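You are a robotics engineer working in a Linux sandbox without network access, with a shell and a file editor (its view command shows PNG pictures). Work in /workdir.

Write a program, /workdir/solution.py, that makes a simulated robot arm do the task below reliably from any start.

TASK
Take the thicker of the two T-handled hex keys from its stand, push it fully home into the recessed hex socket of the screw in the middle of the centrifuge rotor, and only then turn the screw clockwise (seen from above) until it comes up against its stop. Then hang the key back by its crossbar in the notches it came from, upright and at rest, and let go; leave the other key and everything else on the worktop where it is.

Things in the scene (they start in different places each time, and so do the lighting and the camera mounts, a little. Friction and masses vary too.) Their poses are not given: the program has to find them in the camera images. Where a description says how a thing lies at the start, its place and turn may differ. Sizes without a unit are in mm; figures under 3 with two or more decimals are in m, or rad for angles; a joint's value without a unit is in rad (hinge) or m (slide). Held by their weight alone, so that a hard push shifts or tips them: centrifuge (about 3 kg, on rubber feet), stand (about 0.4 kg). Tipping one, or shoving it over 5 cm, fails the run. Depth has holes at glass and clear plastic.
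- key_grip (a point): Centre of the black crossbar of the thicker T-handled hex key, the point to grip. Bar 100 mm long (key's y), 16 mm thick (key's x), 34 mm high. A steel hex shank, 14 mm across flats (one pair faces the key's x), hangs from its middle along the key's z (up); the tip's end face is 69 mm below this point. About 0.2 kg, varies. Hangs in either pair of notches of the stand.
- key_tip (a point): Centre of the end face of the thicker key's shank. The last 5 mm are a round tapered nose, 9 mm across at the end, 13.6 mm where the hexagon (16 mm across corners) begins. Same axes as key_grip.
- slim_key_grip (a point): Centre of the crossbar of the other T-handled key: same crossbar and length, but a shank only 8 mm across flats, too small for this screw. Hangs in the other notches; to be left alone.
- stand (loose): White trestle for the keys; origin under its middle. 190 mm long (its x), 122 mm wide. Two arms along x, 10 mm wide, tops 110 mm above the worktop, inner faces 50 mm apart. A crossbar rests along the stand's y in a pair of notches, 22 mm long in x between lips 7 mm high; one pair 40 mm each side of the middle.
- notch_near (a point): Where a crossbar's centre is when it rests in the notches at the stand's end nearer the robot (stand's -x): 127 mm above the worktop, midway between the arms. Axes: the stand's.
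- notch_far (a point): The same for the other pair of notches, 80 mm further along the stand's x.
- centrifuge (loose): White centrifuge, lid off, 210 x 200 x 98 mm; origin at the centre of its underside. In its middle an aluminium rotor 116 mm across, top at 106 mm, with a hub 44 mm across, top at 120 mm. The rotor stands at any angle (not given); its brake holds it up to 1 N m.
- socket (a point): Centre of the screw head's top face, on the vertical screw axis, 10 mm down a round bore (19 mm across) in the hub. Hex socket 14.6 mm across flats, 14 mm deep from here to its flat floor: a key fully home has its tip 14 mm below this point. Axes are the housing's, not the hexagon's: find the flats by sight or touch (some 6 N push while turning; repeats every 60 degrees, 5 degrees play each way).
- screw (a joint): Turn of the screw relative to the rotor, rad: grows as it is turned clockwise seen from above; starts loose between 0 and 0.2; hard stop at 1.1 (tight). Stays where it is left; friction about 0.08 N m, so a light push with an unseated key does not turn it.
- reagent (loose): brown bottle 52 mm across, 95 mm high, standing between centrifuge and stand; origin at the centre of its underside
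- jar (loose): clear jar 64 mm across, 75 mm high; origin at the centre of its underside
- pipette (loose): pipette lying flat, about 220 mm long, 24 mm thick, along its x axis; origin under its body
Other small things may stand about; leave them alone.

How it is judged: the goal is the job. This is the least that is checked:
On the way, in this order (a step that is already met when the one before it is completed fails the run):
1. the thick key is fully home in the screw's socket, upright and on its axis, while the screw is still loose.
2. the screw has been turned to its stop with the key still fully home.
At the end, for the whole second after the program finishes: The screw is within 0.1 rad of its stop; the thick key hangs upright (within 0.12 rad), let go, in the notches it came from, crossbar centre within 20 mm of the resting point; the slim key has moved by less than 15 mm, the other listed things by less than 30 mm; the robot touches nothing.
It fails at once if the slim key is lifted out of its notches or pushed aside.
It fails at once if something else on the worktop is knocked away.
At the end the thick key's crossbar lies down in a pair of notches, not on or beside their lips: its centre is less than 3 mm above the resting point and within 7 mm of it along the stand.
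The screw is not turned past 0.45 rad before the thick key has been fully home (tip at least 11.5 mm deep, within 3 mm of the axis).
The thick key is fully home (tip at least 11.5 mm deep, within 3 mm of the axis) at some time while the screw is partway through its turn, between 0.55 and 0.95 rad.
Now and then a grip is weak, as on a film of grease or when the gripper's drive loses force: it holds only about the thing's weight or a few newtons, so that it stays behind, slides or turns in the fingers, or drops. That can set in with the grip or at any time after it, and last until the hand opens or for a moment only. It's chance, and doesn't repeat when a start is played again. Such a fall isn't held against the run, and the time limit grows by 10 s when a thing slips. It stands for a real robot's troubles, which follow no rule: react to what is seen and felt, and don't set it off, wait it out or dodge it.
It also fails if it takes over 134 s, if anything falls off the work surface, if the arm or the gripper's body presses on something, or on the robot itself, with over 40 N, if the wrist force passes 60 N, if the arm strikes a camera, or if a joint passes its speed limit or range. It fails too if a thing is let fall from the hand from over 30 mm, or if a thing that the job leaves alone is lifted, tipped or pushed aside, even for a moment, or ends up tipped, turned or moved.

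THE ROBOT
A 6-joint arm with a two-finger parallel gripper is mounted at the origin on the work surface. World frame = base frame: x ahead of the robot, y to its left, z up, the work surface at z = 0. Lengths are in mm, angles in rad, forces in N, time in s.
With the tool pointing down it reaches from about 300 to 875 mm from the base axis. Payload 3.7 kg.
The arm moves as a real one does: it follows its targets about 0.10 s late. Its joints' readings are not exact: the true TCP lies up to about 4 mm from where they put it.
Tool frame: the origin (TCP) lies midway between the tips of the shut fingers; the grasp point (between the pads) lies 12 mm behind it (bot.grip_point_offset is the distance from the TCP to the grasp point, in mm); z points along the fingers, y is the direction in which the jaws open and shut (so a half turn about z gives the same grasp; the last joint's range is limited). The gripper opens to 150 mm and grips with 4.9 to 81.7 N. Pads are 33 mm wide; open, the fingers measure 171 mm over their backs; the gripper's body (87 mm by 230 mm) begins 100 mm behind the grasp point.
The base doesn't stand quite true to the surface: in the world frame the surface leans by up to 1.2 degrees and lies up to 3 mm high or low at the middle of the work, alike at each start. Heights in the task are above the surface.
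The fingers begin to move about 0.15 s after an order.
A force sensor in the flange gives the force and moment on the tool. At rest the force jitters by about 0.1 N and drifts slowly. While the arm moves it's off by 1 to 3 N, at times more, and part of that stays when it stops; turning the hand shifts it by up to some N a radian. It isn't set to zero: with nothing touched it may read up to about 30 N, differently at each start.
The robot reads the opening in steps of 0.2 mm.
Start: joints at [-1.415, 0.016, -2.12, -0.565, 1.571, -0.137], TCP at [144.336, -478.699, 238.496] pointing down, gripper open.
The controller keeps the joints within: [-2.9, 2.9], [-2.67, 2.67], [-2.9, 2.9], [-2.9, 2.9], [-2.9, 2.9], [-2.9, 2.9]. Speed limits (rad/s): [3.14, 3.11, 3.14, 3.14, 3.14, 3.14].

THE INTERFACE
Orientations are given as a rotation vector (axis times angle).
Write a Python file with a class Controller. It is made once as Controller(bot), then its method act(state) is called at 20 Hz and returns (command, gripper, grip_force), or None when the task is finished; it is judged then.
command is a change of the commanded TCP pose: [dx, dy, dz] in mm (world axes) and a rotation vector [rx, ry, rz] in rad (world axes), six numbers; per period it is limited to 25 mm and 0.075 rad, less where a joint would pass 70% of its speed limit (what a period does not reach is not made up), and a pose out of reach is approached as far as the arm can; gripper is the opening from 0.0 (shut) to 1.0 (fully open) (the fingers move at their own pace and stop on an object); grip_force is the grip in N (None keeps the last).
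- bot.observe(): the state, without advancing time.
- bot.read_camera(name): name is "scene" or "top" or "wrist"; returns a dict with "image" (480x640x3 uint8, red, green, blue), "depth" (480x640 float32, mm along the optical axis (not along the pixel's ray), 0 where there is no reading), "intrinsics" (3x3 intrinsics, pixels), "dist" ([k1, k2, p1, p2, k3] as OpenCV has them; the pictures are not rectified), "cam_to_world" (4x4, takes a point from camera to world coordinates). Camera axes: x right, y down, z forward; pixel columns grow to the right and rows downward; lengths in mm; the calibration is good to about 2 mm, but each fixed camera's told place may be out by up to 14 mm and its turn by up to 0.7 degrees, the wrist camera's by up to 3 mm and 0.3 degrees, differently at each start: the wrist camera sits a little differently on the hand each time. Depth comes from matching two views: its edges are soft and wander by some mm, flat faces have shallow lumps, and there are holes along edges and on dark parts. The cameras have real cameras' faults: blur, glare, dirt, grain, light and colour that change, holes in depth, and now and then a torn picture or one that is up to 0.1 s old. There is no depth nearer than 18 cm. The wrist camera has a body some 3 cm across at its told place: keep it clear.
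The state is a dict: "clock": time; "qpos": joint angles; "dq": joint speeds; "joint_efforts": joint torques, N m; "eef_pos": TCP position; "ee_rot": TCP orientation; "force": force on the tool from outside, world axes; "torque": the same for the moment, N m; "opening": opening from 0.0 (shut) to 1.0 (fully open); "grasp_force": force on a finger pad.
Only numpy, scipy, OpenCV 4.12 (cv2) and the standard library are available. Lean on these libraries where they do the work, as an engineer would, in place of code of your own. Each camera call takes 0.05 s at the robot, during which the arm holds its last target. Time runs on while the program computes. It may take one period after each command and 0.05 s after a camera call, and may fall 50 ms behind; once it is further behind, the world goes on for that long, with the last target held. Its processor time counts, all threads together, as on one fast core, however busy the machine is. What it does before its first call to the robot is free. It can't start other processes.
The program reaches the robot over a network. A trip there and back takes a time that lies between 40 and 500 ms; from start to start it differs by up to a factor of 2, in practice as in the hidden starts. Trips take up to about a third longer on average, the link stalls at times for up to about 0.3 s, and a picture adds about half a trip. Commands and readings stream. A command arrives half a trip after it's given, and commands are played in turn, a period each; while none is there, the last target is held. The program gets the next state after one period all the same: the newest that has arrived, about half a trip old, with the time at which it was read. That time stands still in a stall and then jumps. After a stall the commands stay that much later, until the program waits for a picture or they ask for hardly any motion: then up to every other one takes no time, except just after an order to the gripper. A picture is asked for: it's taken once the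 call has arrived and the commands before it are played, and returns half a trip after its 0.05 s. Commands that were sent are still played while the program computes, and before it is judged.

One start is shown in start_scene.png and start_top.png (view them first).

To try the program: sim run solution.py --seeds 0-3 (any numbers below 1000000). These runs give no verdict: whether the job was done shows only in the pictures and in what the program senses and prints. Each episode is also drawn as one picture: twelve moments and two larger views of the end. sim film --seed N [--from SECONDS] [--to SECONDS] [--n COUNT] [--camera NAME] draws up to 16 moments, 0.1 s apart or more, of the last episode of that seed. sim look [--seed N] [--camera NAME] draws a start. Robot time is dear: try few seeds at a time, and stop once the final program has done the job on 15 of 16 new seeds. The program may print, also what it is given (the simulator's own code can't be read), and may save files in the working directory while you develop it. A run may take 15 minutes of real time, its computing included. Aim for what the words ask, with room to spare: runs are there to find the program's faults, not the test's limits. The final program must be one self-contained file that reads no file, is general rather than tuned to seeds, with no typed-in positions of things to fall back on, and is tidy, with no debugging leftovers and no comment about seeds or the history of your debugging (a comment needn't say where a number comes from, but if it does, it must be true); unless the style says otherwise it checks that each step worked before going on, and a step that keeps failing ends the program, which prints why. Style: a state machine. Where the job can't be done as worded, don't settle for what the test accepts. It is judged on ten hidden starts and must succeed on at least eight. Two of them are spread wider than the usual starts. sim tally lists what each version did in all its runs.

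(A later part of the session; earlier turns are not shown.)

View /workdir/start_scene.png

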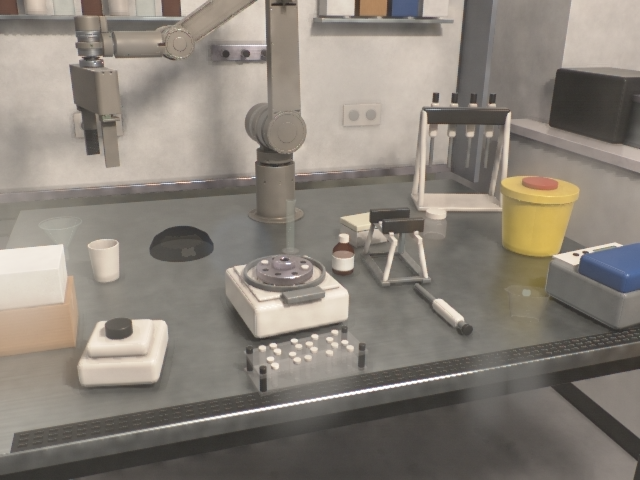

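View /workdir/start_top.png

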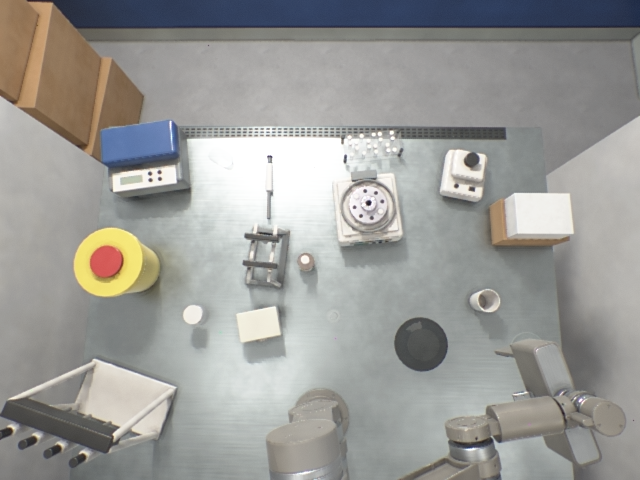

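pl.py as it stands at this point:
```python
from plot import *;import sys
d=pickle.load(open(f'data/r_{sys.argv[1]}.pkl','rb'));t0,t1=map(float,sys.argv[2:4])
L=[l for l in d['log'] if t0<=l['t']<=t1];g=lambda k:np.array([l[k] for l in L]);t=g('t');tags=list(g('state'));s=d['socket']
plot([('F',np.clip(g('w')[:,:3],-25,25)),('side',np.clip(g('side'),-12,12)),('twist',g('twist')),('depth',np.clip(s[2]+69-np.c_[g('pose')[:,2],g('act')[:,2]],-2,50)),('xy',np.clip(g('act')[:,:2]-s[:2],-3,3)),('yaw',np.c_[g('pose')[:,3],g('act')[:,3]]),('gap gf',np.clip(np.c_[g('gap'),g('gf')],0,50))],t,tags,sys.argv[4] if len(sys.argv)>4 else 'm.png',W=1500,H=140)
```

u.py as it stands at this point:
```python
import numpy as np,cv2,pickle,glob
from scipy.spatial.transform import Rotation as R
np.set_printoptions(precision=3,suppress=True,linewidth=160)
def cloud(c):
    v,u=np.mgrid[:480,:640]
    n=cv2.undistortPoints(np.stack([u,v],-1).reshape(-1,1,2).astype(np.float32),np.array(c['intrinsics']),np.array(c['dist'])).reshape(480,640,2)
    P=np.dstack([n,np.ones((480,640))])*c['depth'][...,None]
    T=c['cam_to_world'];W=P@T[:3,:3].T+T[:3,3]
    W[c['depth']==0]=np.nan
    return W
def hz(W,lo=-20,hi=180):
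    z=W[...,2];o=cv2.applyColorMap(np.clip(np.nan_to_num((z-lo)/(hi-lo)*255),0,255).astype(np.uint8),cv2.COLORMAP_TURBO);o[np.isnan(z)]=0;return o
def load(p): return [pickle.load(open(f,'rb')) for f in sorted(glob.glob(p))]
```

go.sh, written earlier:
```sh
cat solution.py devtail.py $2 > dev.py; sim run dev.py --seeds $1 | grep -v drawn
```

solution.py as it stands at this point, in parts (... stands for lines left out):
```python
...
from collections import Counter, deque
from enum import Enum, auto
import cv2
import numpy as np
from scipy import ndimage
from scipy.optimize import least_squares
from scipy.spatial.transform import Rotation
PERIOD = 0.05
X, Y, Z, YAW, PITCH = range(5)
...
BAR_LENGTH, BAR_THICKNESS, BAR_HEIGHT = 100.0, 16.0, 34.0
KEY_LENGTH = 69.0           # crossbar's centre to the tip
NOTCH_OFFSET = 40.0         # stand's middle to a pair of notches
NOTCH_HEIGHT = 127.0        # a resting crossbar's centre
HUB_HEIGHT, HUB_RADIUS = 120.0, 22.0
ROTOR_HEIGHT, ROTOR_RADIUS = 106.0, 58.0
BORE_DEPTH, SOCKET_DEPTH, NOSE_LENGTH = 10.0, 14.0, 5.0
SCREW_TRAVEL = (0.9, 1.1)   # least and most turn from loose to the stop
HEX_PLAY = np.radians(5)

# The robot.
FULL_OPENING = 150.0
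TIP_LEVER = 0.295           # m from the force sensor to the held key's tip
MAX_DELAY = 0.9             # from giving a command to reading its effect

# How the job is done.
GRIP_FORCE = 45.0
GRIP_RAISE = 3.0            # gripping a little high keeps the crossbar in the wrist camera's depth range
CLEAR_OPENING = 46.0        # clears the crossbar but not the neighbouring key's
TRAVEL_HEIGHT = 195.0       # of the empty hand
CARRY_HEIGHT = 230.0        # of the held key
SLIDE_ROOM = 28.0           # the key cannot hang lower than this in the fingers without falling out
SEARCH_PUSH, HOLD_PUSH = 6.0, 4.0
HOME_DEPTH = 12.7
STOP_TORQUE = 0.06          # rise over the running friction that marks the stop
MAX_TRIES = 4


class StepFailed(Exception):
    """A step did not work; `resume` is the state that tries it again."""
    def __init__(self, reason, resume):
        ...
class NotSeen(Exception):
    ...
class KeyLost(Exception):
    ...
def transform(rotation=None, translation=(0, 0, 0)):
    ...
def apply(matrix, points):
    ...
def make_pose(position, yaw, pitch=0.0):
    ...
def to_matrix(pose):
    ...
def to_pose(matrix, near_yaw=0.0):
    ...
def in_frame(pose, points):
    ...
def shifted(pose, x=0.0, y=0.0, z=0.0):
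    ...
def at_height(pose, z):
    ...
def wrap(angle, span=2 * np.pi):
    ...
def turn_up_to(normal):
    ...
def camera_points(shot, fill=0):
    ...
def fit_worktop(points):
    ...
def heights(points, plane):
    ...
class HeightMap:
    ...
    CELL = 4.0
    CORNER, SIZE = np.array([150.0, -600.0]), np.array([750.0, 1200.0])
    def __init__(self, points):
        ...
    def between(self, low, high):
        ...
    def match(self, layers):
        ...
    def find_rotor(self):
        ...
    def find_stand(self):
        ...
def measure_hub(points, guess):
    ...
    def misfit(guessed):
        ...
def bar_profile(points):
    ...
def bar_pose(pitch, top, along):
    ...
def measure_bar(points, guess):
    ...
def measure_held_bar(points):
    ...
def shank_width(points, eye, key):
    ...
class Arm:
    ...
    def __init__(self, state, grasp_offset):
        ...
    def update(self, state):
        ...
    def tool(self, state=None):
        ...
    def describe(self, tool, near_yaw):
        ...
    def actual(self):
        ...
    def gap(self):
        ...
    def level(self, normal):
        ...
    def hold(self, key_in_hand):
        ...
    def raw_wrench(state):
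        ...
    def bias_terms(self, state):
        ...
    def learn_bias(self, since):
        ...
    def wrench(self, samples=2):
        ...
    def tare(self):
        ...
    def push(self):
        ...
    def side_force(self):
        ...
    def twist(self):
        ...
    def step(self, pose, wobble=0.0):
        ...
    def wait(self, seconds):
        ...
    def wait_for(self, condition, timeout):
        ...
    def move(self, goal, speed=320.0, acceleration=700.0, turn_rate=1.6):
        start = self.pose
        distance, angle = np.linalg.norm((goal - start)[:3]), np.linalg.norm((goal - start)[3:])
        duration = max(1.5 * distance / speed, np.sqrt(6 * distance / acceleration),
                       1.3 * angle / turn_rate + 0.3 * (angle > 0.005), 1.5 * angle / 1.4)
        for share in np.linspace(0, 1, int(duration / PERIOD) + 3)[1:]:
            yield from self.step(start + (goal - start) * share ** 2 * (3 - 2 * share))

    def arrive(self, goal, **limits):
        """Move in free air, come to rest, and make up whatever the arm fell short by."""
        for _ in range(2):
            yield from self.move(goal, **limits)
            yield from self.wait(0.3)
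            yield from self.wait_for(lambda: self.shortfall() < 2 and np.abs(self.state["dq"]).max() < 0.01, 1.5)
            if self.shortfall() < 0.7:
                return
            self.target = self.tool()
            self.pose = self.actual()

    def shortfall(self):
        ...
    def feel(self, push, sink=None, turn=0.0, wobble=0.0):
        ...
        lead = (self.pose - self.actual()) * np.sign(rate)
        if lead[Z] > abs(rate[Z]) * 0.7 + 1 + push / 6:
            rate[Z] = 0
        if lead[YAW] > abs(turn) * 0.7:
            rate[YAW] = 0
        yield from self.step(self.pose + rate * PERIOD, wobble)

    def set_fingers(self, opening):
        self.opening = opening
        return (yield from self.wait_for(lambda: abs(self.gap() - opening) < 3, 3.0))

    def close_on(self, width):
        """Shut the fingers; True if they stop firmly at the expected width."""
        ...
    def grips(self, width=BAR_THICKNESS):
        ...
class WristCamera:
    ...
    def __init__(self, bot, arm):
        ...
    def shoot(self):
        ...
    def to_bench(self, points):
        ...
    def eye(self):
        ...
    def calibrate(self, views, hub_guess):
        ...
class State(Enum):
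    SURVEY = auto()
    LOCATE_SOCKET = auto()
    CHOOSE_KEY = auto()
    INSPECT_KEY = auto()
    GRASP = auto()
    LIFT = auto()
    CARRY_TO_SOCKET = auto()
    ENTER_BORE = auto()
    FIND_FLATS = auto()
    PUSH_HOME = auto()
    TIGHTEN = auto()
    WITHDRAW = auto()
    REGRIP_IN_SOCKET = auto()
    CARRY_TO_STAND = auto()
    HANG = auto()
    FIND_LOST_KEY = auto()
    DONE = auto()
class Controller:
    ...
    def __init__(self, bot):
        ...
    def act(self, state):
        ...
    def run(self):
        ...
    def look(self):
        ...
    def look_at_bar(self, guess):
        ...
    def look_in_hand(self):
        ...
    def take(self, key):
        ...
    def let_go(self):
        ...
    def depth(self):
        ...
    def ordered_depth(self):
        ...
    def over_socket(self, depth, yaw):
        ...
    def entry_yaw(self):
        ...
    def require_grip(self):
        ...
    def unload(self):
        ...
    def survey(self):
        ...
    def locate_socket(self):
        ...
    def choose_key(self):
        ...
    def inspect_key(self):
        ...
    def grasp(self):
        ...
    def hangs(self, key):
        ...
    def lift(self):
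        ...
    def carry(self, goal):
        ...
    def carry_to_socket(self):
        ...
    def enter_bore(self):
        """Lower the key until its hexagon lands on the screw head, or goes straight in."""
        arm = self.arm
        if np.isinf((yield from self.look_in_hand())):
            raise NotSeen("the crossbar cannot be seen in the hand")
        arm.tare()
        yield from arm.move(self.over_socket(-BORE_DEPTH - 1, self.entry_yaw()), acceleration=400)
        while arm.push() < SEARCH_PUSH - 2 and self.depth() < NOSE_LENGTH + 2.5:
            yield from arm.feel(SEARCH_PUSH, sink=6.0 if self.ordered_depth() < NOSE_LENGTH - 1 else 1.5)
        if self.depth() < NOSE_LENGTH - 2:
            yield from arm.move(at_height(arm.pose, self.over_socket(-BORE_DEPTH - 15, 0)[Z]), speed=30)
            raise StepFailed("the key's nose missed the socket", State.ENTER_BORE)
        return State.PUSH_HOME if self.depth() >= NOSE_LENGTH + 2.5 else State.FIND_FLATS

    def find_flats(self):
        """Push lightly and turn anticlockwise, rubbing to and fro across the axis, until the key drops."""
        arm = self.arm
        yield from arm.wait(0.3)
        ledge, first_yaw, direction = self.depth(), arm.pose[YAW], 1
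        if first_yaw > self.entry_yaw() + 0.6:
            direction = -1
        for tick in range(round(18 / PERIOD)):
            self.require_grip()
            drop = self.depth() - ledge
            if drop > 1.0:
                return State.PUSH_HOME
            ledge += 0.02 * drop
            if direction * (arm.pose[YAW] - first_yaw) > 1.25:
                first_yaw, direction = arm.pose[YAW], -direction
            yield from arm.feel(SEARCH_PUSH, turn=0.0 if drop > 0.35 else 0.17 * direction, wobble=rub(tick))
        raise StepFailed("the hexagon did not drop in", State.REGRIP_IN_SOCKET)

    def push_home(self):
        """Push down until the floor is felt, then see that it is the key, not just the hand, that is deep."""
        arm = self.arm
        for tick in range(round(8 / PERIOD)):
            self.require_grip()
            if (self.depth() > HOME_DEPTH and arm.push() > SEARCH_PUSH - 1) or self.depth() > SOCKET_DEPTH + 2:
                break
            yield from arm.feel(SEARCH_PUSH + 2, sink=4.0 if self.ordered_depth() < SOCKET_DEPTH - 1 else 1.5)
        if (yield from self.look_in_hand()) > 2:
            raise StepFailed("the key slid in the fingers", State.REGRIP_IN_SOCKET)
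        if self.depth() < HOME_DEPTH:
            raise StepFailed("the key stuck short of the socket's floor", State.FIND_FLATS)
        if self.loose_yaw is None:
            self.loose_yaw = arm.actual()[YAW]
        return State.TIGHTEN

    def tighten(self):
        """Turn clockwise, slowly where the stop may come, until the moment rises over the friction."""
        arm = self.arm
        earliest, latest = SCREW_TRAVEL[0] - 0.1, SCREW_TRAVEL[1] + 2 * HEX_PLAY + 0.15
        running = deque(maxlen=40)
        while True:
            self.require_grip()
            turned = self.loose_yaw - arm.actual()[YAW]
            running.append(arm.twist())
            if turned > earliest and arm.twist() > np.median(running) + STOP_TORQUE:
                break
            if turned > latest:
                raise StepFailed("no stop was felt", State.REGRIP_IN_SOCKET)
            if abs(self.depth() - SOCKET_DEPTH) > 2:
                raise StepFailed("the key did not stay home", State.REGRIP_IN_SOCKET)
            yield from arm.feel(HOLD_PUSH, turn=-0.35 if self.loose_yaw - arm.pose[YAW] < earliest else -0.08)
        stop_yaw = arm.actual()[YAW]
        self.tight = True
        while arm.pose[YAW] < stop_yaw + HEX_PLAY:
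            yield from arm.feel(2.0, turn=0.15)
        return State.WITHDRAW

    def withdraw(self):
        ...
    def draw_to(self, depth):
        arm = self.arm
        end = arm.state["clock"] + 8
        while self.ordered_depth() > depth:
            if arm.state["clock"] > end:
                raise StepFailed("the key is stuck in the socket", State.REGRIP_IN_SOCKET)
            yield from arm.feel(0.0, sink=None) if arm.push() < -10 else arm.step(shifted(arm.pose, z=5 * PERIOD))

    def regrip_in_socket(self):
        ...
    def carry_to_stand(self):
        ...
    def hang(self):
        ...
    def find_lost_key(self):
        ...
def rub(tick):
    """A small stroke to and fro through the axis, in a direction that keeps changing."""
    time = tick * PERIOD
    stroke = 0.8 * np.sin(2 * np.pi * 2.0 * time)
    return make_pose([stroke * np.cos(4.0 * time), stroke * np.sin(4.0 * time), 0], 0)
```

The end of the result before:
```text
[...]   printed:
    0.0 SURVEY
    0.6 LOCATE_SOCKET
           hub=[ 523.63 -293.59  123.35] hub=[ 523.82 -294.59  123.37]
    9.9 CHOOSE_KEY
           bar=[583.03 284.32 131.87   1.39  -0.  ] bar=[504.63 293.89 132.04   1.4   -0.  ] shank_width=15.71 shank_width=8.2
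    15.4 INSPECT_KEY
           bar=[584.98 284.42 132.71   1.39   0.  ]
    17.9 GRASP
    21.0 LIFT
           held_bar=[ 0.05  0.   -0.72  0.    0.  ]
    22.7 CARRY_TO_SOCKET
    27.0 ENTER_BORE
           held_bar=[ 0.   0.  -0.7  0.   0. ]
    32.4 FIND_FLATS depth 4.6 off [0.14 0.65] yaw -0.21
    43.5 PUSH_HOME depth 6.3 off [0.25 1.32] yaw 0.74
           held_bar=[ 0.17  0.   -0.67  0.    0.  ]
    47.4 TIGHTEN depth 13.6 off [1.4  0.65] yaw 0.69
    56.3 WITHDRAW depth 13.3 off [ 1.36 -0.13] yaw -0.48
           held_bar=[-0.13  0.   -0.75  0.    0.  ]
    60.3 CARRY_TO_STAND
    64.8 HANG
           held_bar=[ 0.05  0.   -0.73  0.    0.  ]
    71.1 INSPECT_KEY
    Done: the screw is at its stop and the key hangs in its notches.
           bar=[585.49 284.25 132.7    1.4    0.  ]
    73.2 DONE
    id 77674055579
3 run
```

```bash
cd /workdir; python3 pl.py 77743863647 26 78 m0.png; python3 pl.py 77674055579 29 61 m1.png; python3 pl.py 77744994095 27 50 m2.png; python3 -c "
from u import *
for i in('77674055579','77744994095'):
  d=pickle.load(open(f'data/r_{i}.pkl','rb'))
  for l in d['log'][::3]:
    if l['state'] in('GRASP','LIFT'):print(round(l['t'],2),l['state'],l['pose'],(l['act']-l['pose']),round(l['gap'],1),l['gf'],l['w'][:3].round(1))
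"
```

View /workdir/m0.png

View /workdir/m1.png

View /workdir/m2.png

```text
17.91 GRASP [563.241 216.021 189.552   1.389   0.   ] [-1.248 -1.649 -1.084 -0.     0.002] 150.1 0.0 [-0.3 -0.1 -0.5]
18.04 GRASP [566.714 226.95  188.14    1.39    0.   ] [ -4.698 -12.575   0.353  -0.001   0.002] 150.1 0.0 [-0.  -0.4 -0.3]
18.23 GRASP [571.855 243.126 186.049   1.391   0.001] [ -9.685 -28.711   2.597  -0.002   0.001] 150.1 0.0 [ 0.2 -0.3 -0.2]
18.4 GRASP [577.412 260.614 183.789   1.392   0.001] [-15.151 -46.174   5.054  -0.003   0.001] 150.1 0.0 [ 0.1 -0.6 -0.3]
18.56 GRASP [582.136 275.478 181.868   1.394   0.002] [-18.015 -56.528   7.885  -0.005  -0.   ] 141.7 0.0 [ 0.5 -0.6 -0.2]
18.68 GRASP [584.775 283.785 180.795   1.394   0.002] [-17.716 -55.339   7.444  -0.004  -0.   ] 122.2 0.0 [-0.6 -0.2 -0.4]
18.79 GRASP [584.976 284.416 180.713   1.394   0.002] [-14.193 -43.308   5.168  -0.003   0.   ] 101.7 0.0 [ 0.3 -0.1 -0.1]
18.98 GRASP [584.976 284.416 180.713   1.394   0.002] [ -8.191 -23.42    1.985  -0.001   0.002] 67.6 0.0 [-0.7 -0.3  0.5]
19.14 GRASP [584.976 284.416 180.057   1.394   0.002] [-3.198 -8.209  0.871  0.     0.002] 47.5 0.0 [ 0.3 -0.3 -1.5]
19.28 GRASP [584.976 284.416 171.792   1.394   0.002] [-0.718 -0.1    7.891  0.001  0.002] 46.0 0.0 [-0.1 -0.6  0.3]
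19.43 GRASP [584.976 284.416 158.213   1.394   0.002] [-0.419  0.953 21.265  0.001  0.003] 46.0 0.0 [-0.2 -0.7  0.4]
19.54 GRASP [584.976 284.416 144.634   1.394   0.002] [-0.432  0.946 34.835  0.     0.003] 46.0 0.0 [ 0.  -0.6  0.2]
19.69 GRASP [584.976 284.416 136.369   1.394   0.002] [-0.431  0.95  43.101  0.     0.003] 46.0 0.0 [ 0.1 -0.8  0.3]
19.88 GRASP [584.976 284.416 135.713   1.394   0.002] [-0.141  1.063 39.459  0.     0.002] 46.0 0.0 [0.7 0.1 0.5]
20.05 GRASP [584.976 284.416 135.713   1.394   0.002] [-0.24   1.05  27.493  0.     0.002] 46.0 0.0 [-0.5 -0.1  0. ]
20.18 GRASP [584.976 284.416 135.713   1.394   0.002] [-0.449  0.996 15.972  0.     0.003] 46.0 0.0 [ 0.  -0.8 -1. ]
20.34 GRASP [584.976 284.416 135.713   1.394   0.002] [-0.869  0.863  2.25   0.     0.003] 46.0 0.0 [-0.7 -0.  -0.4]
20.49 GRASP [584.976 284.416 135.713   1.394   0.002] [-0.744  0.919 -1.686  0.     0.003] 46.0 0.0 [ 0.2 -0.3 -0.3]
20.57 GRASP [584.976 284.416 135.713   1.394   0.002] [-0.466  1.022 -1.436  0.     0.003] 46.0 0.0 [ 0.2 -0.4 -0.2]
20.68 GRASP [584.976 284.416 135.713   1.394   0.002] [-0.452  1.026 -1.426  0.     0.003] 46.0 0.0 [ 0.1 -0.  -0.1]
20.82 GRASP [584.976 284.416 135.713   1.394   0.002] [-0.45   1.026 -1.427  0.     0.003] 26.7 0.0 [ 0.1  0.1 -0.5]
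21.1 LIFT [584.975 284.41  134.602   1.394   0.002] [-0.361  0.887 -3.227  0.     0.003] 15.9 44.8117858171463 [ 0.2 -0.2 -1.5]
21.23 LIFT [584.975 284.41  139.01    1.394   0.002] [-0.318  0.888 -7.455  0.     0.002] 15.9 44.81186807155609 [ 0.5 -0.1 -1.9]
21.4 LIFT [584.975 284.41  144.048   1.394   0.002] [ -0.291   0.895 -12.368   0.      0.002] 15.9 44.81100261211395 [ 0.3 -0.7 -1.5]
21.56 LIFT [584.975 284.41  147.827   1.394   0.002] [ -0.264   0.907 -15.995   0.      0.002] 15.9 44.81136202812195 [ 0.1 -0.  -1.7]
21.7 LIFT [584.975 284.41  148.713   1.394   0.002] [ -0.527   0.806 -15.646   0.      0.002] 15.9 44.81127619743347 [ 0.4 -0.2 -1.2]
21.85 LIFT [584.975 284.41  148.713   1.394   0.002] [ -0.585   0.781 -13.898   0.      0.003] 15.9 44.810993671417236 [ 0.9 -0.2 -1.5]
22.01 LIFT [584.975 284.41  148.713   1.394   0.002] [-0.255  0.893 -8.464  0.     0.002] 15.9 44.81138348579407 [ 0.3  0.1 -2. ]
16.56 GRASP [400.39  158.434 188.675   2.04    0.   ] [ 2.475 -3.842  0.323  0.001  0.002] 150.1 0.0 [0.8 0.4 0.1]
16.79 GRASP [394.888 171.134 186.686   2.04    0.   ] [  7.749 -16.633   2.095   0.001   0.001] 150.1 0.0 [ 0.8  0.2 -0.3]
16.89 GRASP [387.736 187.644 184.1     2.039   0.001] [ 14.873 -33.156   4.654   0.002   0.001] 150.1 0.0 [ 0.6 -0.1 -0.3]
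17.06 GRASP [380.583 204.154 181.513   2.039   0.001] [ 21.473 -48.486   7.142   0.001   0.   ] 147.2 0.0 [ 0.8  0.4 -0.2]
17.19 GRASP [375.082 216.854 179.524   2.039   0.002] [ 26.348 -59.595   9.045   0.001   0.   ] 126.6 0.0 [ 0.2 -0.8 -0.1]
17.4 GRASP [372.881 221.935 178.728   2.039   0.002] [ 21.78  -49.099   7.277   0.001   0.   ] 89.9 0.0 [ 0.5  0.2 -0.1]
17.52 GRASP [372.881 221.935 178.728   2.039   0.002] [ 16.063 -36.119   5.126   0.002   0.001] 69.2 0.0 [0.6 0.2 0. ]
17.66 GRASP [372.881 221.935 178.072   2.039   0.002] [  9.132 -20.197   3.242   0.002   0.001] 48.4 0.0 [-0.5 -0.3  0.1]
17.86 GRASP [372.881 221.935 169.807   2.039   0.002] [ 1.681 -3.188  8.735  0.002  0.002] 46.0 0.0 [-0.4  0.8  0.6]
18.01 GRASP [372.881 221.935 156.228   2.039   0.002] [-0.249  1.021 21.547  0.002  0.002] 46.0 0.0 [0.2 0.2 0. ]
18.15 GRASP [372.881 221.935 142.65    2.039   0.002] [ 0.104  1.214 35.299  0.001  0.002] 46.0 0.0 [ 0.6  0.  -0.2]
18.29 GRASP [372.881 221.935 134.384   2.039   0.002] [ 0.748  1.483 39.74   0.001  0.002] 46.0 0.0 [0.7 0.7 1.1]
18.44 GRASP [372.881 221.935 133.728   2.039   0.002] [-0.019  1.191 28.782  0.001  0.002] 46.0 0.0 [0.4 0.8 1.1]
18.6 GRASP [372.881 221.935 133.728   2.039   0.002] [-0.228  1.134 14.081  0.001  0.002] 46.0 0.0 [ 0.4  0.3 -0.7]
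18.74 GRASP [372.881 221.935 133.728   2.039   0.002] [-0.846  0.902  2.529  0.001  0.001] 46.0 0.0 [ 1.1  1.5 -0.4]
18.91 GRASP [372.881 221.935 133.728   2.039   0.002] [-0.675  0.981 -1.555  0.001  0.001] 46.0 0.0 [ 0.7  0.5 -0.2]
18.97 GRASP [372.881 221.935 133.728   2.039   0.002] [-0.393  1.095 -1.312  0.001  0.002] 46.0 0.0 [0.6 1.  0.2]
19.19 GRASP [372.881 221.935 133.728   2.039   0.002] [-0.218  1.166 -0.925  0.001  0.002] 32.5 0.0 [0.2 0.7 0.1]
19.35 LIFT [372.884 221.929 131.615   2.039   0.002] [-0.144  1.089 -1.706  0.001  0.002] 15.9 44.96173560619354 [ 0.1  0.6 -1.1]
19.48 LIFT [372.884 221.929 135.393   2.039   0.002] [-0.133  1.069 -5.487  0.001  0.002] 15.9 44.96121168136597 [ 0.   1.  -1.2]
19.62 LIFT [372.884 221.929 140.431   2.039   0.002] [ -0.128   1.065 -10.523   0.001   0.002] 15.9 44.96100068092346 [-0.1  0.8 -1.2]
19.78 LIFT [372.884 221.929 144.839   2.039   0.002] [ -0.114   1.059 -14.871   0.001   0.002] 15.9 44.961803555488586 [ 0.1  0.7 -1.7]
19.96 LIFT [372.884 221.929 146.728   2.039   0.002] [ -0.4     0.931 -14.785   0.001   0.002] 15.9 44.961204528808594 [ 0.5  1.1 -2.7]
20.09 LIFT [372.884 221.929 146.728   2.039   0.002] [ -0.043   1.067 -10.455   0.001   0.002] 15.9 44.961007833480835 [-0.   0.4 -2.1]
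20.26 LIFT [372.884 221.929 146.728   2.039   0.002] [ 0.187  1.178 -4.623  0.001  0.002] 15.9 44.960787892341614 [ 0.5  0.3 -1.9]
```

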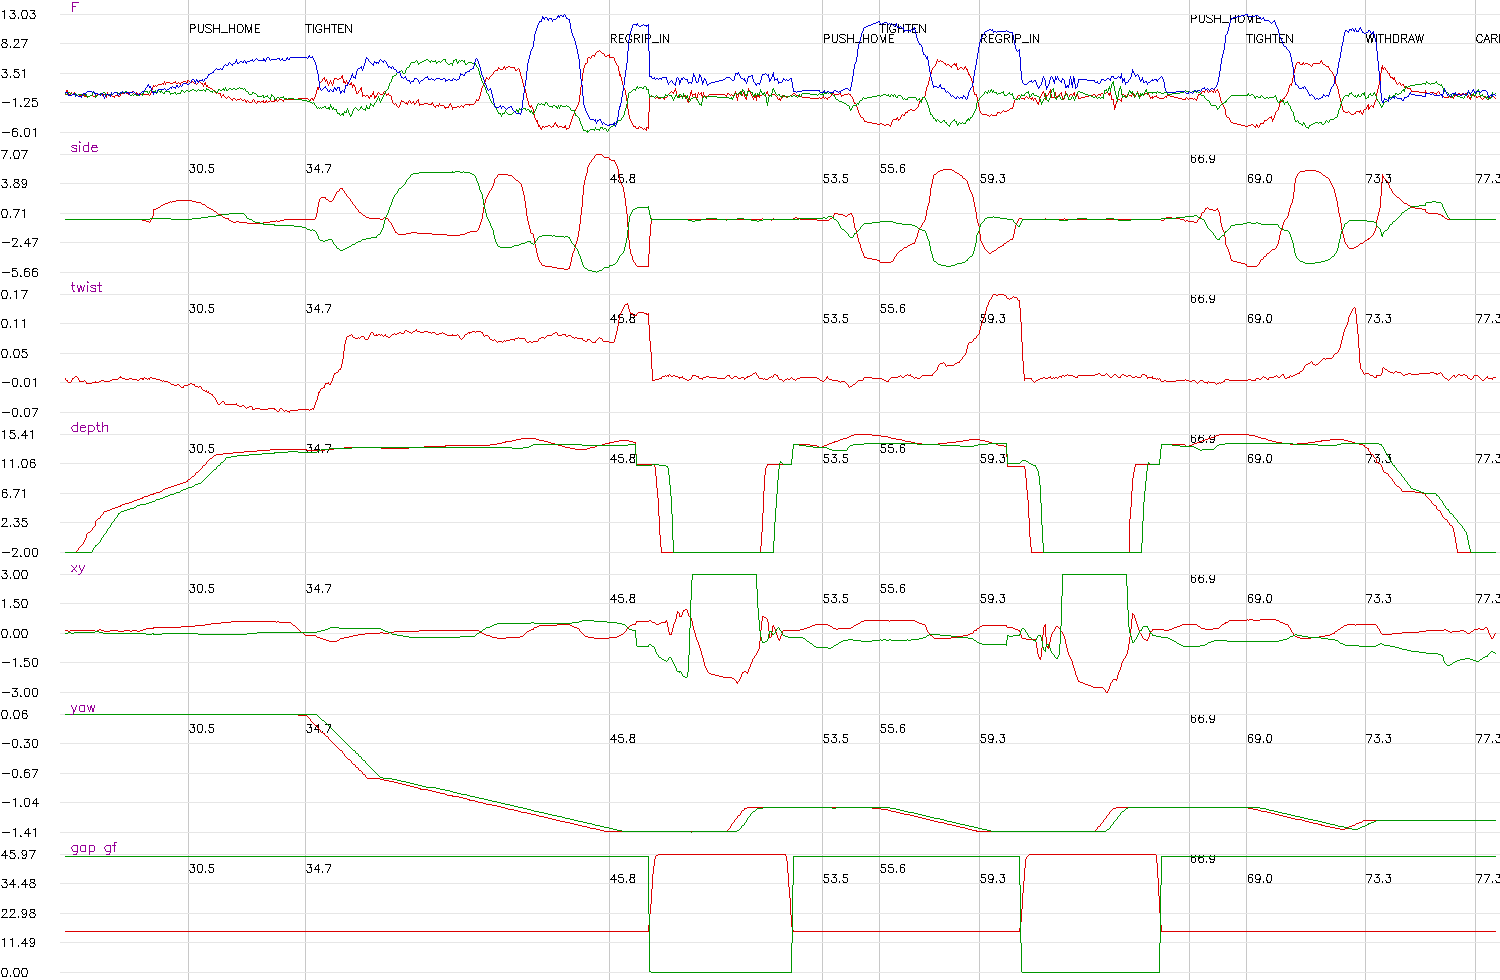

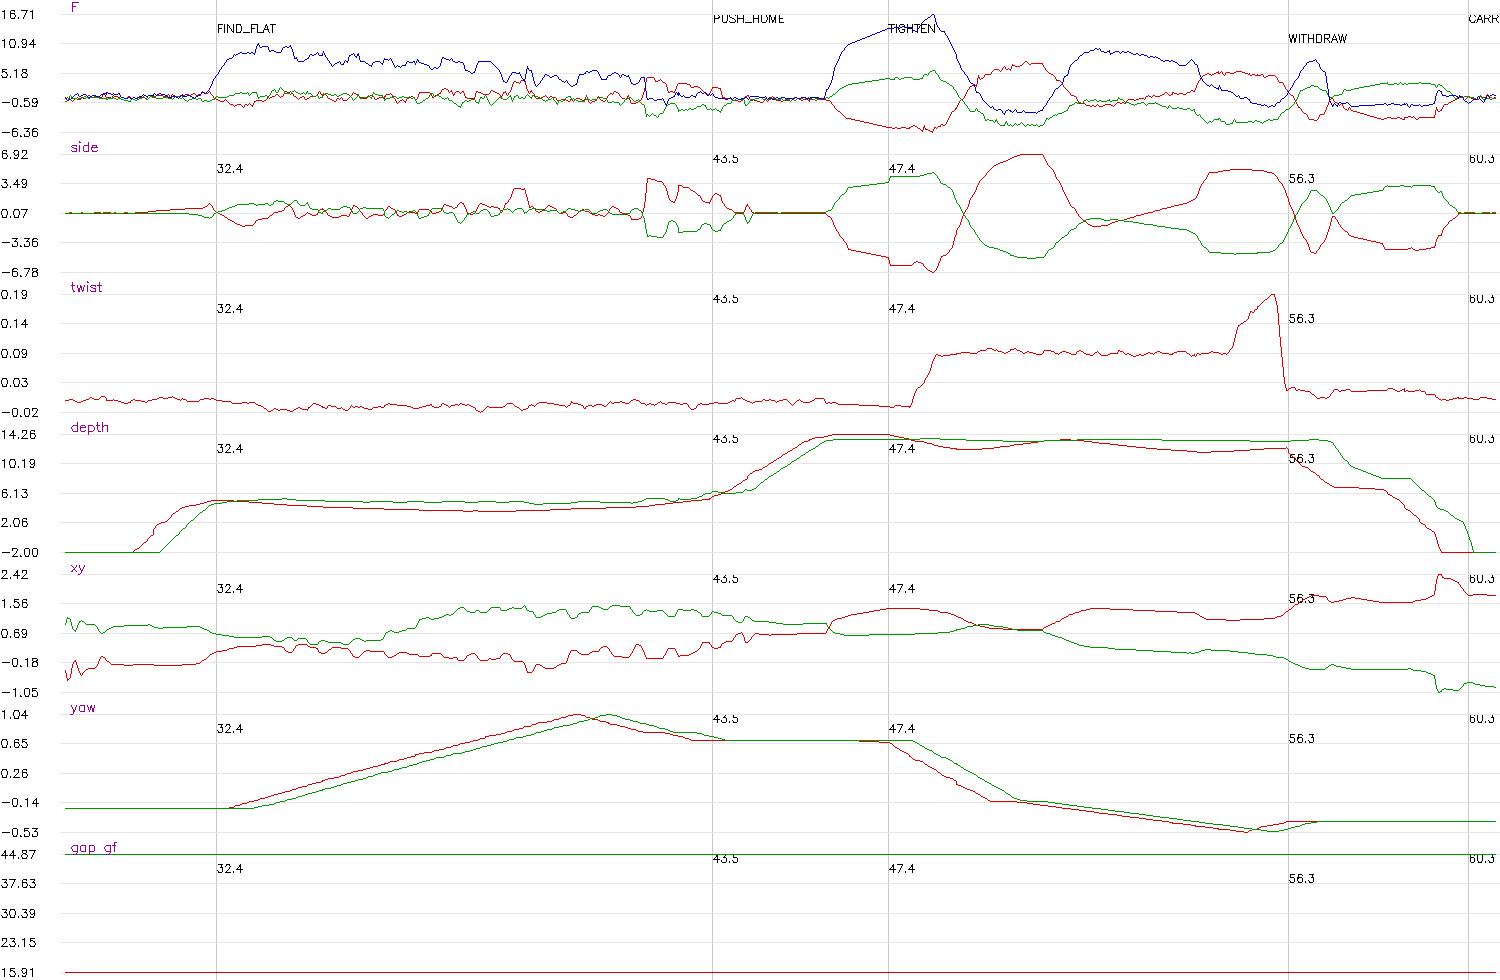

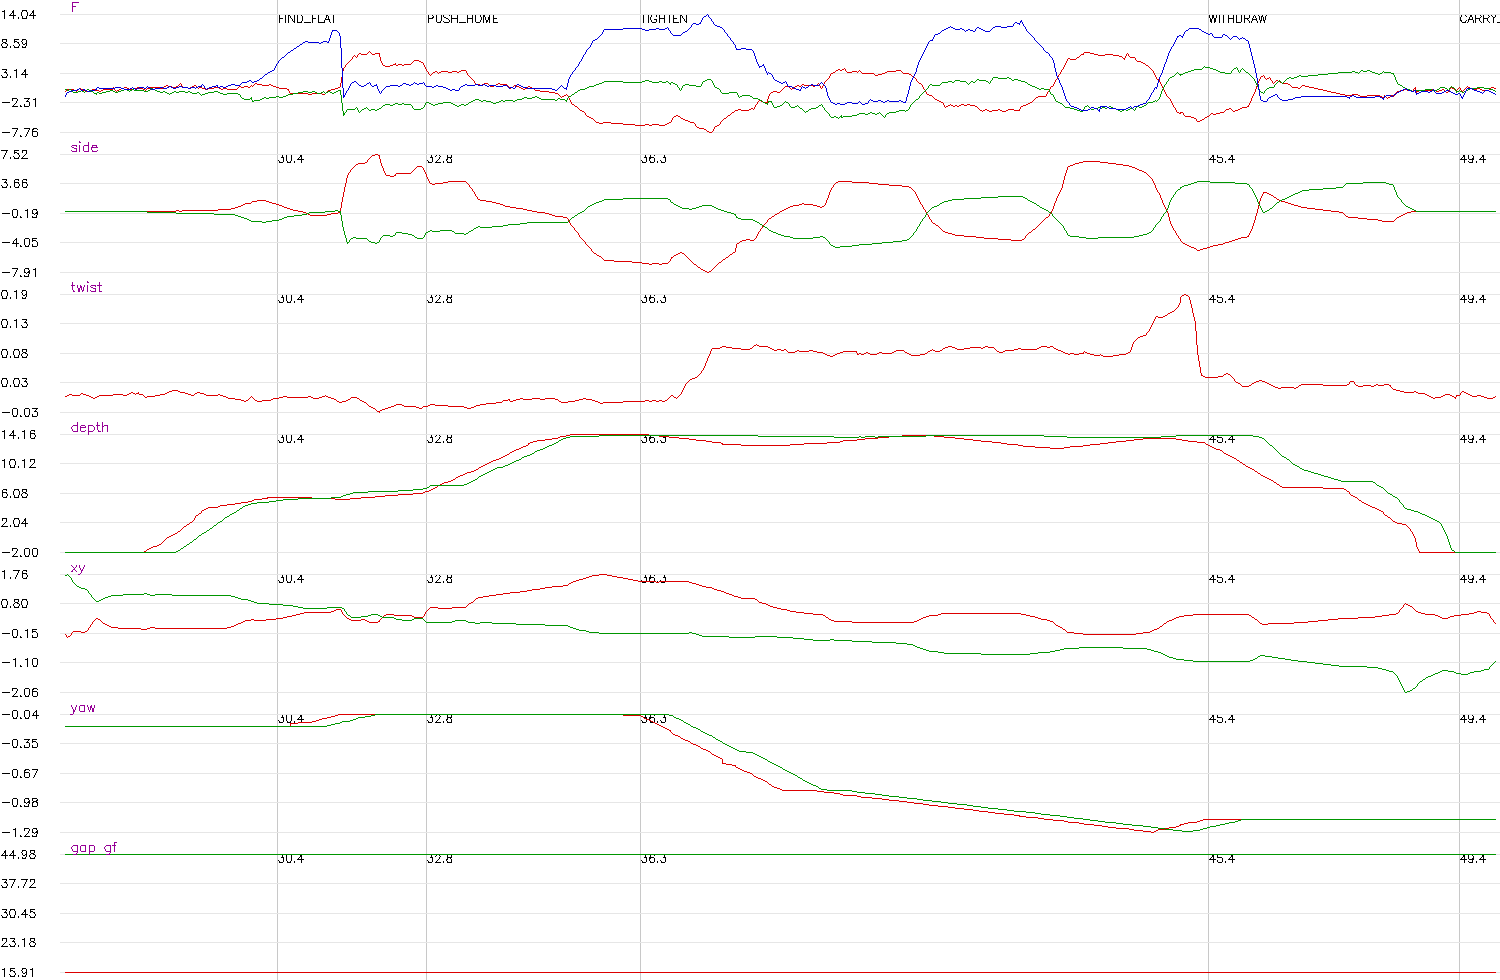

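```bash
cd /workdir; cat > ed.py <<'E'
s=open('solution.py').read()
def rep(a,b):
    global s
    assert s.count(a)==1,(s.count(a),a)
    s=s.replace(a,b)
def between(a,b,new):
    global s
    i=s.index(a);j=s.index(b,i)
    s=s[:i]+new+s[j:]
def save():open('solution.py','w').write(s)
E
python3 - <<'E'
from ed import *
between("    def arrive(","    def set_fingers",'''    def arrive(self, goal):
        """Move in free air, come to rest, and make up whatever the arm fell short by."""
        yield from self.move(goal)
        yield from self.wait(MAX_DELAY)
        yield from self.wait_for(lambda: self.shortfall() < 2 and np.abs(self.state["dq"]).max() < 0.005, 1.5)
        if self.shortfall() > 0.7:
            self.target, self.pose = self.tool(), self.actual()
            yield from self.move(goal)

    def shortfall(self):
        """How far the arm is from its command, with a turn counted at the end of a 100 mm lever."""
        return np.linalg.norm((self.pose - self.actual()) * [1, 1, 1, 100, 100])

    def feel(self, push, sink=None, turn=0.0, wobble=0.0):
        """One period of compliant motion, giving way to side forces on the key.

        It regulates the downward `push` (a pull if negative), moving at `sink` mm/s while less than half
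        of it is felt, and turns at `turn` rad/s. Should the link stall, the command waits for the readings.
        """
        spare = push - self.push()
        rate = np.zeros(5)
        rate[:2] = COMPLIANCE * self.side_force()
        rate[Z] = -sink if sink is not None and spare / push > 0.5 else -COMPLIANCE * spare
        rate[YAW] = turn
        lead = (self.pose - self.actual()) * np.sign(rate)
        allowed = np.abs(rate) * MAX_DELAY + [np.inf, np.inf, 1 + abs(push) / 6, 0, 0]
        yield from self.step(self.pose + np.where(lead > allowed, 0, rate) * PERIOD, wobble)

''')
rep("MAX_DELAY = 0.9             # from giving a command to reading its effect","MAX_DELAY = 0.75            # from giving a command to reading its effect, stalls apart\nCOMPLIANCE = 0.055          # mm/s per N; more makes the delayed force loop swing")
rep("HOME_DEPTH = 12.7","HOME_DEPTH = 13.0")
rep("SEARCH_PUSH, HOLD_PUSH = 6.0, 4.0","SEARCH_PUSH, HOME_PUSH, HOLD_PUSH = 6.0, 12.0, 5.0")
rep("            yield from arm.feel(SEARCH_PUSH, turn=0.0 if drop > 0.35 else 0.17 * direction, wobble=rub(tick))",
"""            if drop > 0.4:
                yield from arm.feel(SEARCH_PUSH, sink=1.5, wobble=rub(tick))
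            else:
                yield from arm.feel(SEARCH_PUSH, turn=0.17 * direction, wobble=rub(tick))""")
rep("stroke = 0.8 * np.sin(2 * np.pi * 2.0 * time)","stroke = 1.4 * np.sin(2 * np.pi * 1.4 * time)")
rep("np.cos(4.0 * time), stroke * np.sin(4.0 * time)","np.cos(2.8 * time), stroke * np.sin(2.8 * time)")
rep("for tick in range(round(8 / PERIOD)):","for _ in range(round(8 / PERIOD)):")
rep("(self.depth() > HOME_DEPTH and arm.push() > SEARCH_PUSH - 1)","(self.depth() > HOME_DEPTH and arm.push() > HOME_PUSH / 2)")
rep("yield from arm.feel(SEARCH_PUSH + 2, sink=4.0 if self.ordered_depth() < SOCKET_DEPTH - 1 else 1.5)","sink = 4.0 if self.ordered_depth() < SOCKET_DEPTH - 1 else 1.2\n            yield from arm.feel(HOME_PUSH, sink, turn=0.8 * arm.twist())")
rep("SCREW_TRAVEL[1] + 2 * HEX_PLAY + 0.15","SCREW_TRAVEL[1] + 6 * HEX_PLAY")
rep("stop_yaw + HEX_PLAY:","stop_yaw + 1.4 * HEX_PLAY:")
rep("yield from arm.feel(0.0, sink=None) if arm.push() < -10 else arm.step(shifted(arm.pose, z=5 * PERIOD))","yield from arm.feel(-16.0, sink=-5.0)")
rep("while arm.push() < SEARCH_PUSH - 2 and","while arm.push() < SEARCH_PUSH / 2 and")
save()
E
bash go.sh 4-11
```

```text
seed 4: ran (61.09 s, 0.12 s of it while the program computed)
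  peaks (forces smoothed over 0.04 s; joint_speed as a share of its limit): {'wrist_N': 11.68, 'joint_speed': 0.43}
  printed:
    0.0 SURVEY
    0.4 LOCATE_SOCKET
           hub=[ 444.39 -115.22  119.76] hub=[ 445.23 -114.11  119.65]
    9.4 CHOOSE_KEY
           bar=[625.24 268.48 130.14   1.33   0.  ] bar=[547.38 287.76 130.     1.33   0.01] shank_width=8.57 shank_width=14.88
    13.3 INSPECT_KEY
           bar=[549.28 288.29 130.24   1.34   0.  ]
    15.2 GRASP
    17.9 LIFT
           held_bar=[ 0.14  0.   -2.69  0.    0.  ]
    19.3 CARRY_TO_SOCKET
    23.1 ENTER_BORE
           held_bar=[ 0.25  0.   -2.67  0.    0.01]
    29.0 FIND_FLATS depth 5.6 off [ 0.21 -0.17] yaw 0.05
    30.9 PUSH_HOME depth 7.7 off [0.44 0.02] yaw 0.12
           held_bar=[ 0.28  0.   -2.63  0.    0.01]
    34.5 TIGHTEN depth 14.3 off [0.68 0.04] yaw 0.17
    43.3 WITHDRAW depth 14.2 off [ 0.48 -0.17] yaw -0.97
           held_bar=[ 0.09  0.   -2.7   0.    0.01]
    47.5 CARRY_TO_STAND
    51.6 HANG
           held_bar=[ 0.23  0.   -2.69  0.    0.  ]
    58.0 INSPECT_KEY
    Done: the screw is at its stop and the key hangs in its notches.
           bar=[549.69 287.64 130.25   1.34  -0.  ]
    59.6 DONE
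    id 80296039618
seed 5: ran (67.26 s, 0.21 s of it while the program computed)
  peaks (forces smoothed over 0.04 s; joint_speed as a share of its limit): {'wrist_N': 8.39, 'joint_speed': 0.43}
  printed:
    0.0 SURVEY
    0.6 LOCATE_SOCKET
           hub=[ 445.09 -271.77  121.53] hub=[ 449.21 -269.14  121.52]
    9.4 CHOOSE_KEY
           bar=[463.75 357.83 129.09   1.53   0.01] bar=[384.31 354.11 129.19   1.53   0.01] shank_width=14.2 shank_width=9.34
    14.9 INSPECT_KEY
           bar=[465.86 358.98 129.89   1.53   0.  ]
    17.2 GRASP
    20.1 LIFT
           held_bar=[ 0.36  0.   -1.75  0.    0.01]
    21.7 CARRY_TO_SOCKET
    26.3 ENTER_BORE
           held_bar=[ 0.33  0.   -1.78  0.    0.  ]
    32.3 FIND_FLATS depth 5.1 off [0.2  0.13] yaw -0.25
    34.4 PUSH_HOME depth 7.0 off [0.65 0.  ] yaw -0.14
           held_bar=[-0.08  0.   -1.73  0.    0.01]
    37.2 TIGHTEN depth 13.6 off [0.33 0.05] yaw -0.21
    48.5 WITHDRAW depth 13.5 off [ 0.08 -0.29] yaw -1.51
           held_bar=[-0.35  0.   -1.83  0.    0.  ]
    52.7 CARRY_TO_STAND
    57.6 HANG
           held_bar=[ 0.36  0.   -1.76  0.    0.01]
    63.8 INSPECT_KEY
    Done: the screw is at its stop and the key hangs in its notches.
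           bar=[466.68 358.89 129.91   1.53   0.  ]
    65.6 DONE
    id 80405263683
seed 6: ran (65.57 s, 0.13 s of it while the program computed)
  peaks (forces smoothed over 0.04 s; joint_speed as a share of its limit): {'wrist_N': 8.82, 'joint_speed': 0.43}
  printed:
    0.0 SURVEY
    0.3 LOCATE_SOCKET
           hub=[601.9  -51.32 123.14] hub=[603.94 -52.13 123.16]
    9.9 CHOOSE_KEY
           bar=[531.97 303.93 134.56   1.12   0.  ] bar=[460.54 339.79 134.26   1.11  -0.  ] shank_width=9.33 shank_width=16.2
    14.4 INSPECT_KEY
           bar=[462.21 339.1  134.48   1.12   0.  ]
    16.3 GRASP
    19.0 LIFT
           held_bar=[ 0.84  0.   -2.03  0.    0.  ]
    20.5 CARRY_TO_SOCKET
    24.1 ENTER_BORE
           held_bar=[ 0.84  0.   -2.07  0.   -0.  ]
    29.7 FIND_FLATS depth 5.3 off [ 0.43 -0.07] yaw 0.21
    30.5 PUSH_HOME depth 6.8 off [0.36 0.18] yaw 0.23
           held_bar=[ 0.79  0.   -1.99  0.    0.  ]
    37.5 TIGHTEN depth 13.8 off [0.63 0.27] yaw 0.01
    48.4 WITHDRAW depth 13.6 off [ 0.77 -0.35] yaw -1.28
           held_bar=[ 0.73  0.   -2.04  0.    0.  ]
    52.5 CARRY_TO_STAND
    56.7 HANG
           held_bar=[ 1.25  0.   -2.    0.    0.  ]
    62.4 INSPECT_KEY
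    Done: the screw is at its stop and the key hangs in its notches.
           bar=[462.2  338.34 134.49   1.13  -0.  ]
    64.0 DONE
    id 80296837869
seed 7: ran (68.48 s, 0.15 s of it while the program computed)
  peaks (forces smoothed over 0.04 s; joint_speed as a share of its limit): {'wrist_N': 15.02, 'joint_speed': 0.43}
  printed:
    0.0 SURVEY
    0.6 LOCATE_SOCKET
           hub=[ 632.81 -171.75  122.23] hub=[ 631.7  -172.4   122.27]
    10.8 CHOOSE_KEY
           bar=[519.5  233.29 133.6    1.5    0.  ] bar=[441.75 238.62 133.25   1.5    0.  ] shank_width=7.71 shank_width=14.87
    14.8 INSPECT_KEY
           bar=[438.21 238.62 132.66   1.51   0.  ]
    17.3 GRASP
    20.4 LIFT
           held_bar=[-0.08  0.   -2.55  0.    0.  ]
    22.0 CARRY_TO_SOCKET
    25.9 ENTER_BORE
           held_bar=[-0.03  0.   -2.53  0.    0.  ]
    32.5 FIND_FLATS depth 5.1 off [0.32 0.01] yaw 0.03
    36.0 PUSH_HOME depth 6.8 off [-0.44  0.37] yaw 0.48
           held_bar=[-0.01  0.   -2.61  0.    0.  ]
    40.8 TIGHTEN depth 14.1 off [0.44 0.17] yaw 0.56
    49.2 WITHDRAW depth 14.0 off [0.23 0.29] yaw -0.51
           held_bar=[ 0.11  0.   -2.58  0.   -0.  ]
    53.7 CARRY_TO_STAND
    57.9 HANG
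           held_bar=[ 0.14  0.   -2.53  0.    0.  ]
    64.9 INSPECT_KEY
    Done: the screw is at its stop and the key hangs in its notches.
           bar=[438.9  239.35 132.54   1.51   0.  ]
    66.7 DONE
    id 80286705679
seed 8: ran (63.14 s, 0.11 s of it while the program computed)
  peaks (forces smoothed over 0.04 s; joint_speed as a share of its limit): {'wrist_N': 13.72, 'joint_speed': 0.43}
  printed:
    0.0 SURVEY
    0.5 LOCATE_SOCKET
           hub=[ 506.75 -178.68  122.07] hub=[ 505.05 -180.2   122.05]
    9.6 CHOOSE_KEY
           bar=[539.3  200.28 132.03   0.87  -0.  ] bar=[480.52 252.2  132.     0.85   0.  ] shank_width=16.21 shank_width=8.23
    14.1 INSPECT_KEY
           bar=[540.7  199.72 132.25   0.86  -0.  ]
    16.4 GRASP
    19.2 LIFT
           held_bar=[-0.08  0.   -2.51  0.    0.01]
    20.9 CARRY_TO_SOCKET
    24.5 ENTER_BORE
           held_bar=[ 0.78  0.   -2.53  0.    0.01]
    31.9 PUSH_HOME depth 7.5 off [0.09 0.01] yaw -0.04
           held_bar=[ 0.14  0.   -2.53  0.    0.01]
    35.8 TIGHTEN depth 14.1 off [ 0.   -0.16] yaw -0.04
    45.1 WITHDRAW depth 14.0 off [-0.08  0.4 ] yaw -1.19
           held_bar=[ 0.22  0.   -2.49  0.    0.  ]
    49.3 CARRY_TO_STAND
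    53.2 HANG
           held_bar=[ 0.71  0.   -2.54  0.    0.  ]
    59.8 INSPECT_KEY
    Done: the screw is at its stop and the key hangs in its notches.
           bar=[540.73 198.9  132.31   0.86  -0.  ]
    61.5 DONE
    id 55571065354
seed 9: ran (62.4 s, 0.18 s of it while the program computed)
  peaks (forces smoothed over 0.04 s; joint_speed as a share of its limit): {'wrist_N': 10.74, 'joint_speed': 0.43}
  printed:
    0.0 SURVEY
    0.4 LOCATE_SOCKET
           hub=[ 463.29 -291.48  124.46] hub=[ 466.64 -292.51  124.43]
    8.9 CHOOSE_KEY
           bar=[512.3  355.22 132.1    1.69   0.01] bar=[434.2  343.68 132.44   1.68   0.  ] shank_width=16.18 shank_width=9.53
    13.9 INSPECT_KEY
           bar=[515.45 356.41 133.01   1.68   0.  ]
    16.0 GRASP
    18.6 LIFT
           held_bar=[ 0.09  0.   -2.06  0.   -0.  ]
    20.1 CARRY_TO_SOCKET
    24.7 ENTER_BORE
           held_bar=[ 0.04  0.   -2.04  0.    0.  ]
    31.5 FIND_FLATS depth 7.4 off [0.12 0.21] yaw -0.26
    33.4 PUSH_HOME depth 9.3 off [0.35 0.18] yaw -0.18
           held_bar=[ 0.24  0.   -2.08  0.   -0.  ]
    36.3 TIGHTEN depth 14.0 off [0.71 0.02] yaw -0.15
    44.5 WITHDRAW depth 14.0 off [ 0.41 -0.15] yaw -1.22
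           held_bar=[ 0.08  0.   -2.08  0.   -0.  ]
    48.7 CARRY_TO_STAND
    53.4 HANG
           held_bar=[ 0.01  0.   -2.05  0.   -0.  ]
    59.2 INSPECT_KEY
    Done: the screw is at its stop and the key hangs in its notches.
           bar=[515.64 356.85 133.02   1.68   0.  ]
    60.9 DONE
    id 60142054434
seed 10: ran (71.48 s, 0.16 s of it while the program computed)
  peaks (forces smoothed over 0.04 s; joint_speed as a share of its limit): {'wrist_N': 12.27, 'joint_speed': 0.43}
  printed:
    0.0 SURVEY
    0.4 LOCATE_SOCKET
           hub=[ 474.05 -255.36  121.52] hub=[ 469.55 -256.51  121.48]
    9.7 CHOOSE_KEY
           bar=[574.64 190.03 129.95   1.66   0.01] bar=[495.35 187.25 130.22   1.66   0.  ] shank_width=15.0 shank_width=8.75
    13.9 INSPECT_KEY
           bar=[577.87 189.56 131.16   1.66  -0.  ]
    16.2 GRASP
    19.2 LIFT
           held_bar=[ 0.41  0.   -2.    0.    0.01]
    20.9 CARRY_TO_SOCKET
    24.7 ENTER_BORE
           held_bar=[ 0.94  0.   -1.97  0.    0.01]
    30.7 FIND_FLATS depth 4.9 off [-0.16  0.22] yaw -0.20
    33.1 PUSH_HOME depth 6.6 off [0.25 0.06] yaw -0.07
           held_bar=[ 0.99  0.   -1.99  0.    0.01]
    42.1 TIGHTEN depth 13.7 off [0.86 0.49] yaw -0.27
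    52.5 WITHDRAW depth 13.7 off [ 0.35 -0.78] yaw -1.53
           held_bar=[ 0.91  0.   -1.99  0.    0.01]
    56.7 CARRY_TO_STAND
    61.7 HANG
           held_bar=[ 1.05  0.   -2.05  0.    0.01]
    68.1 INSPECT_KEY
    Done: the screw is at its stop and the key hangs in its notches.
           bar=[578.38 188.7  131.2    1.66   0.  ]
    69.8 DONE
    id 61715575230
seed 11: ran (59.36 s, 0.16 s of it while the program computed)
  peaks (forces smoothed over 0.04 s; joint_speed as a share of its limit): {'wrist_N': 11.23, 'joint_speed': 0.43}
  printed:
    0.0 SURVEY
    0.3 LOCATE_SOCKET
           hub=[ 455.55 -230.7   121.63] hub=[ 455.65 -236.35  121.64]
    8.9 CHOOSE_KEY
           bar=[523.88 177.93 131.64   1.34   0.01] bar=[448.26 199.47 131.23   1.33   0.01] shank_width=9.0 shank_width=16.34
    13.0 INSPECT_KEY
           bar=[445.68 200.04 130.65   1.34   0.  ]
    15.1 GRASP
    17.9 LIFT
           held_bar=[-0.23  0.   -2.41  0.   -0.  ]
    19.3 CARRY_TO_SOCKET
    23.1 ENTER_BORE
           held_bar=[-0.2   0.   -2.36  0.   -0.  ]
    28.8 FIND_FLATS depth 5.1 off [ 0.45 -0.11] yaw -0.18
    30.6 PUSH_HOME depth 7.0 off [ 0.74 -0.09] yaw -0.09
           held_bar=[-0.07  0.   -2.28  0.    0.  ]
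    34.1 TIGHTEN depth 13.7 off [ 1.28 -0.33] yaw -0.09
    41.5 WITHDRAW depth 13.7 off [ 0.54 -0.63] yaw -1.09
           held_bar=[-0.23  0.   -2.33  0.   -0.  ]
    45.6 CARRY_TO_STAND
    49.9 HANG
           held_bar=[-0.33  0.   -2.4   0.   -0.  ]
    56.1 INSPECT_KEY
    Done: the screw is at its stop and the key hangs in its notches.
           bar=[446.54 199.89 130.61   1.35   0.  ]
    57.8 DONE
    id 62012313777
8 run
```

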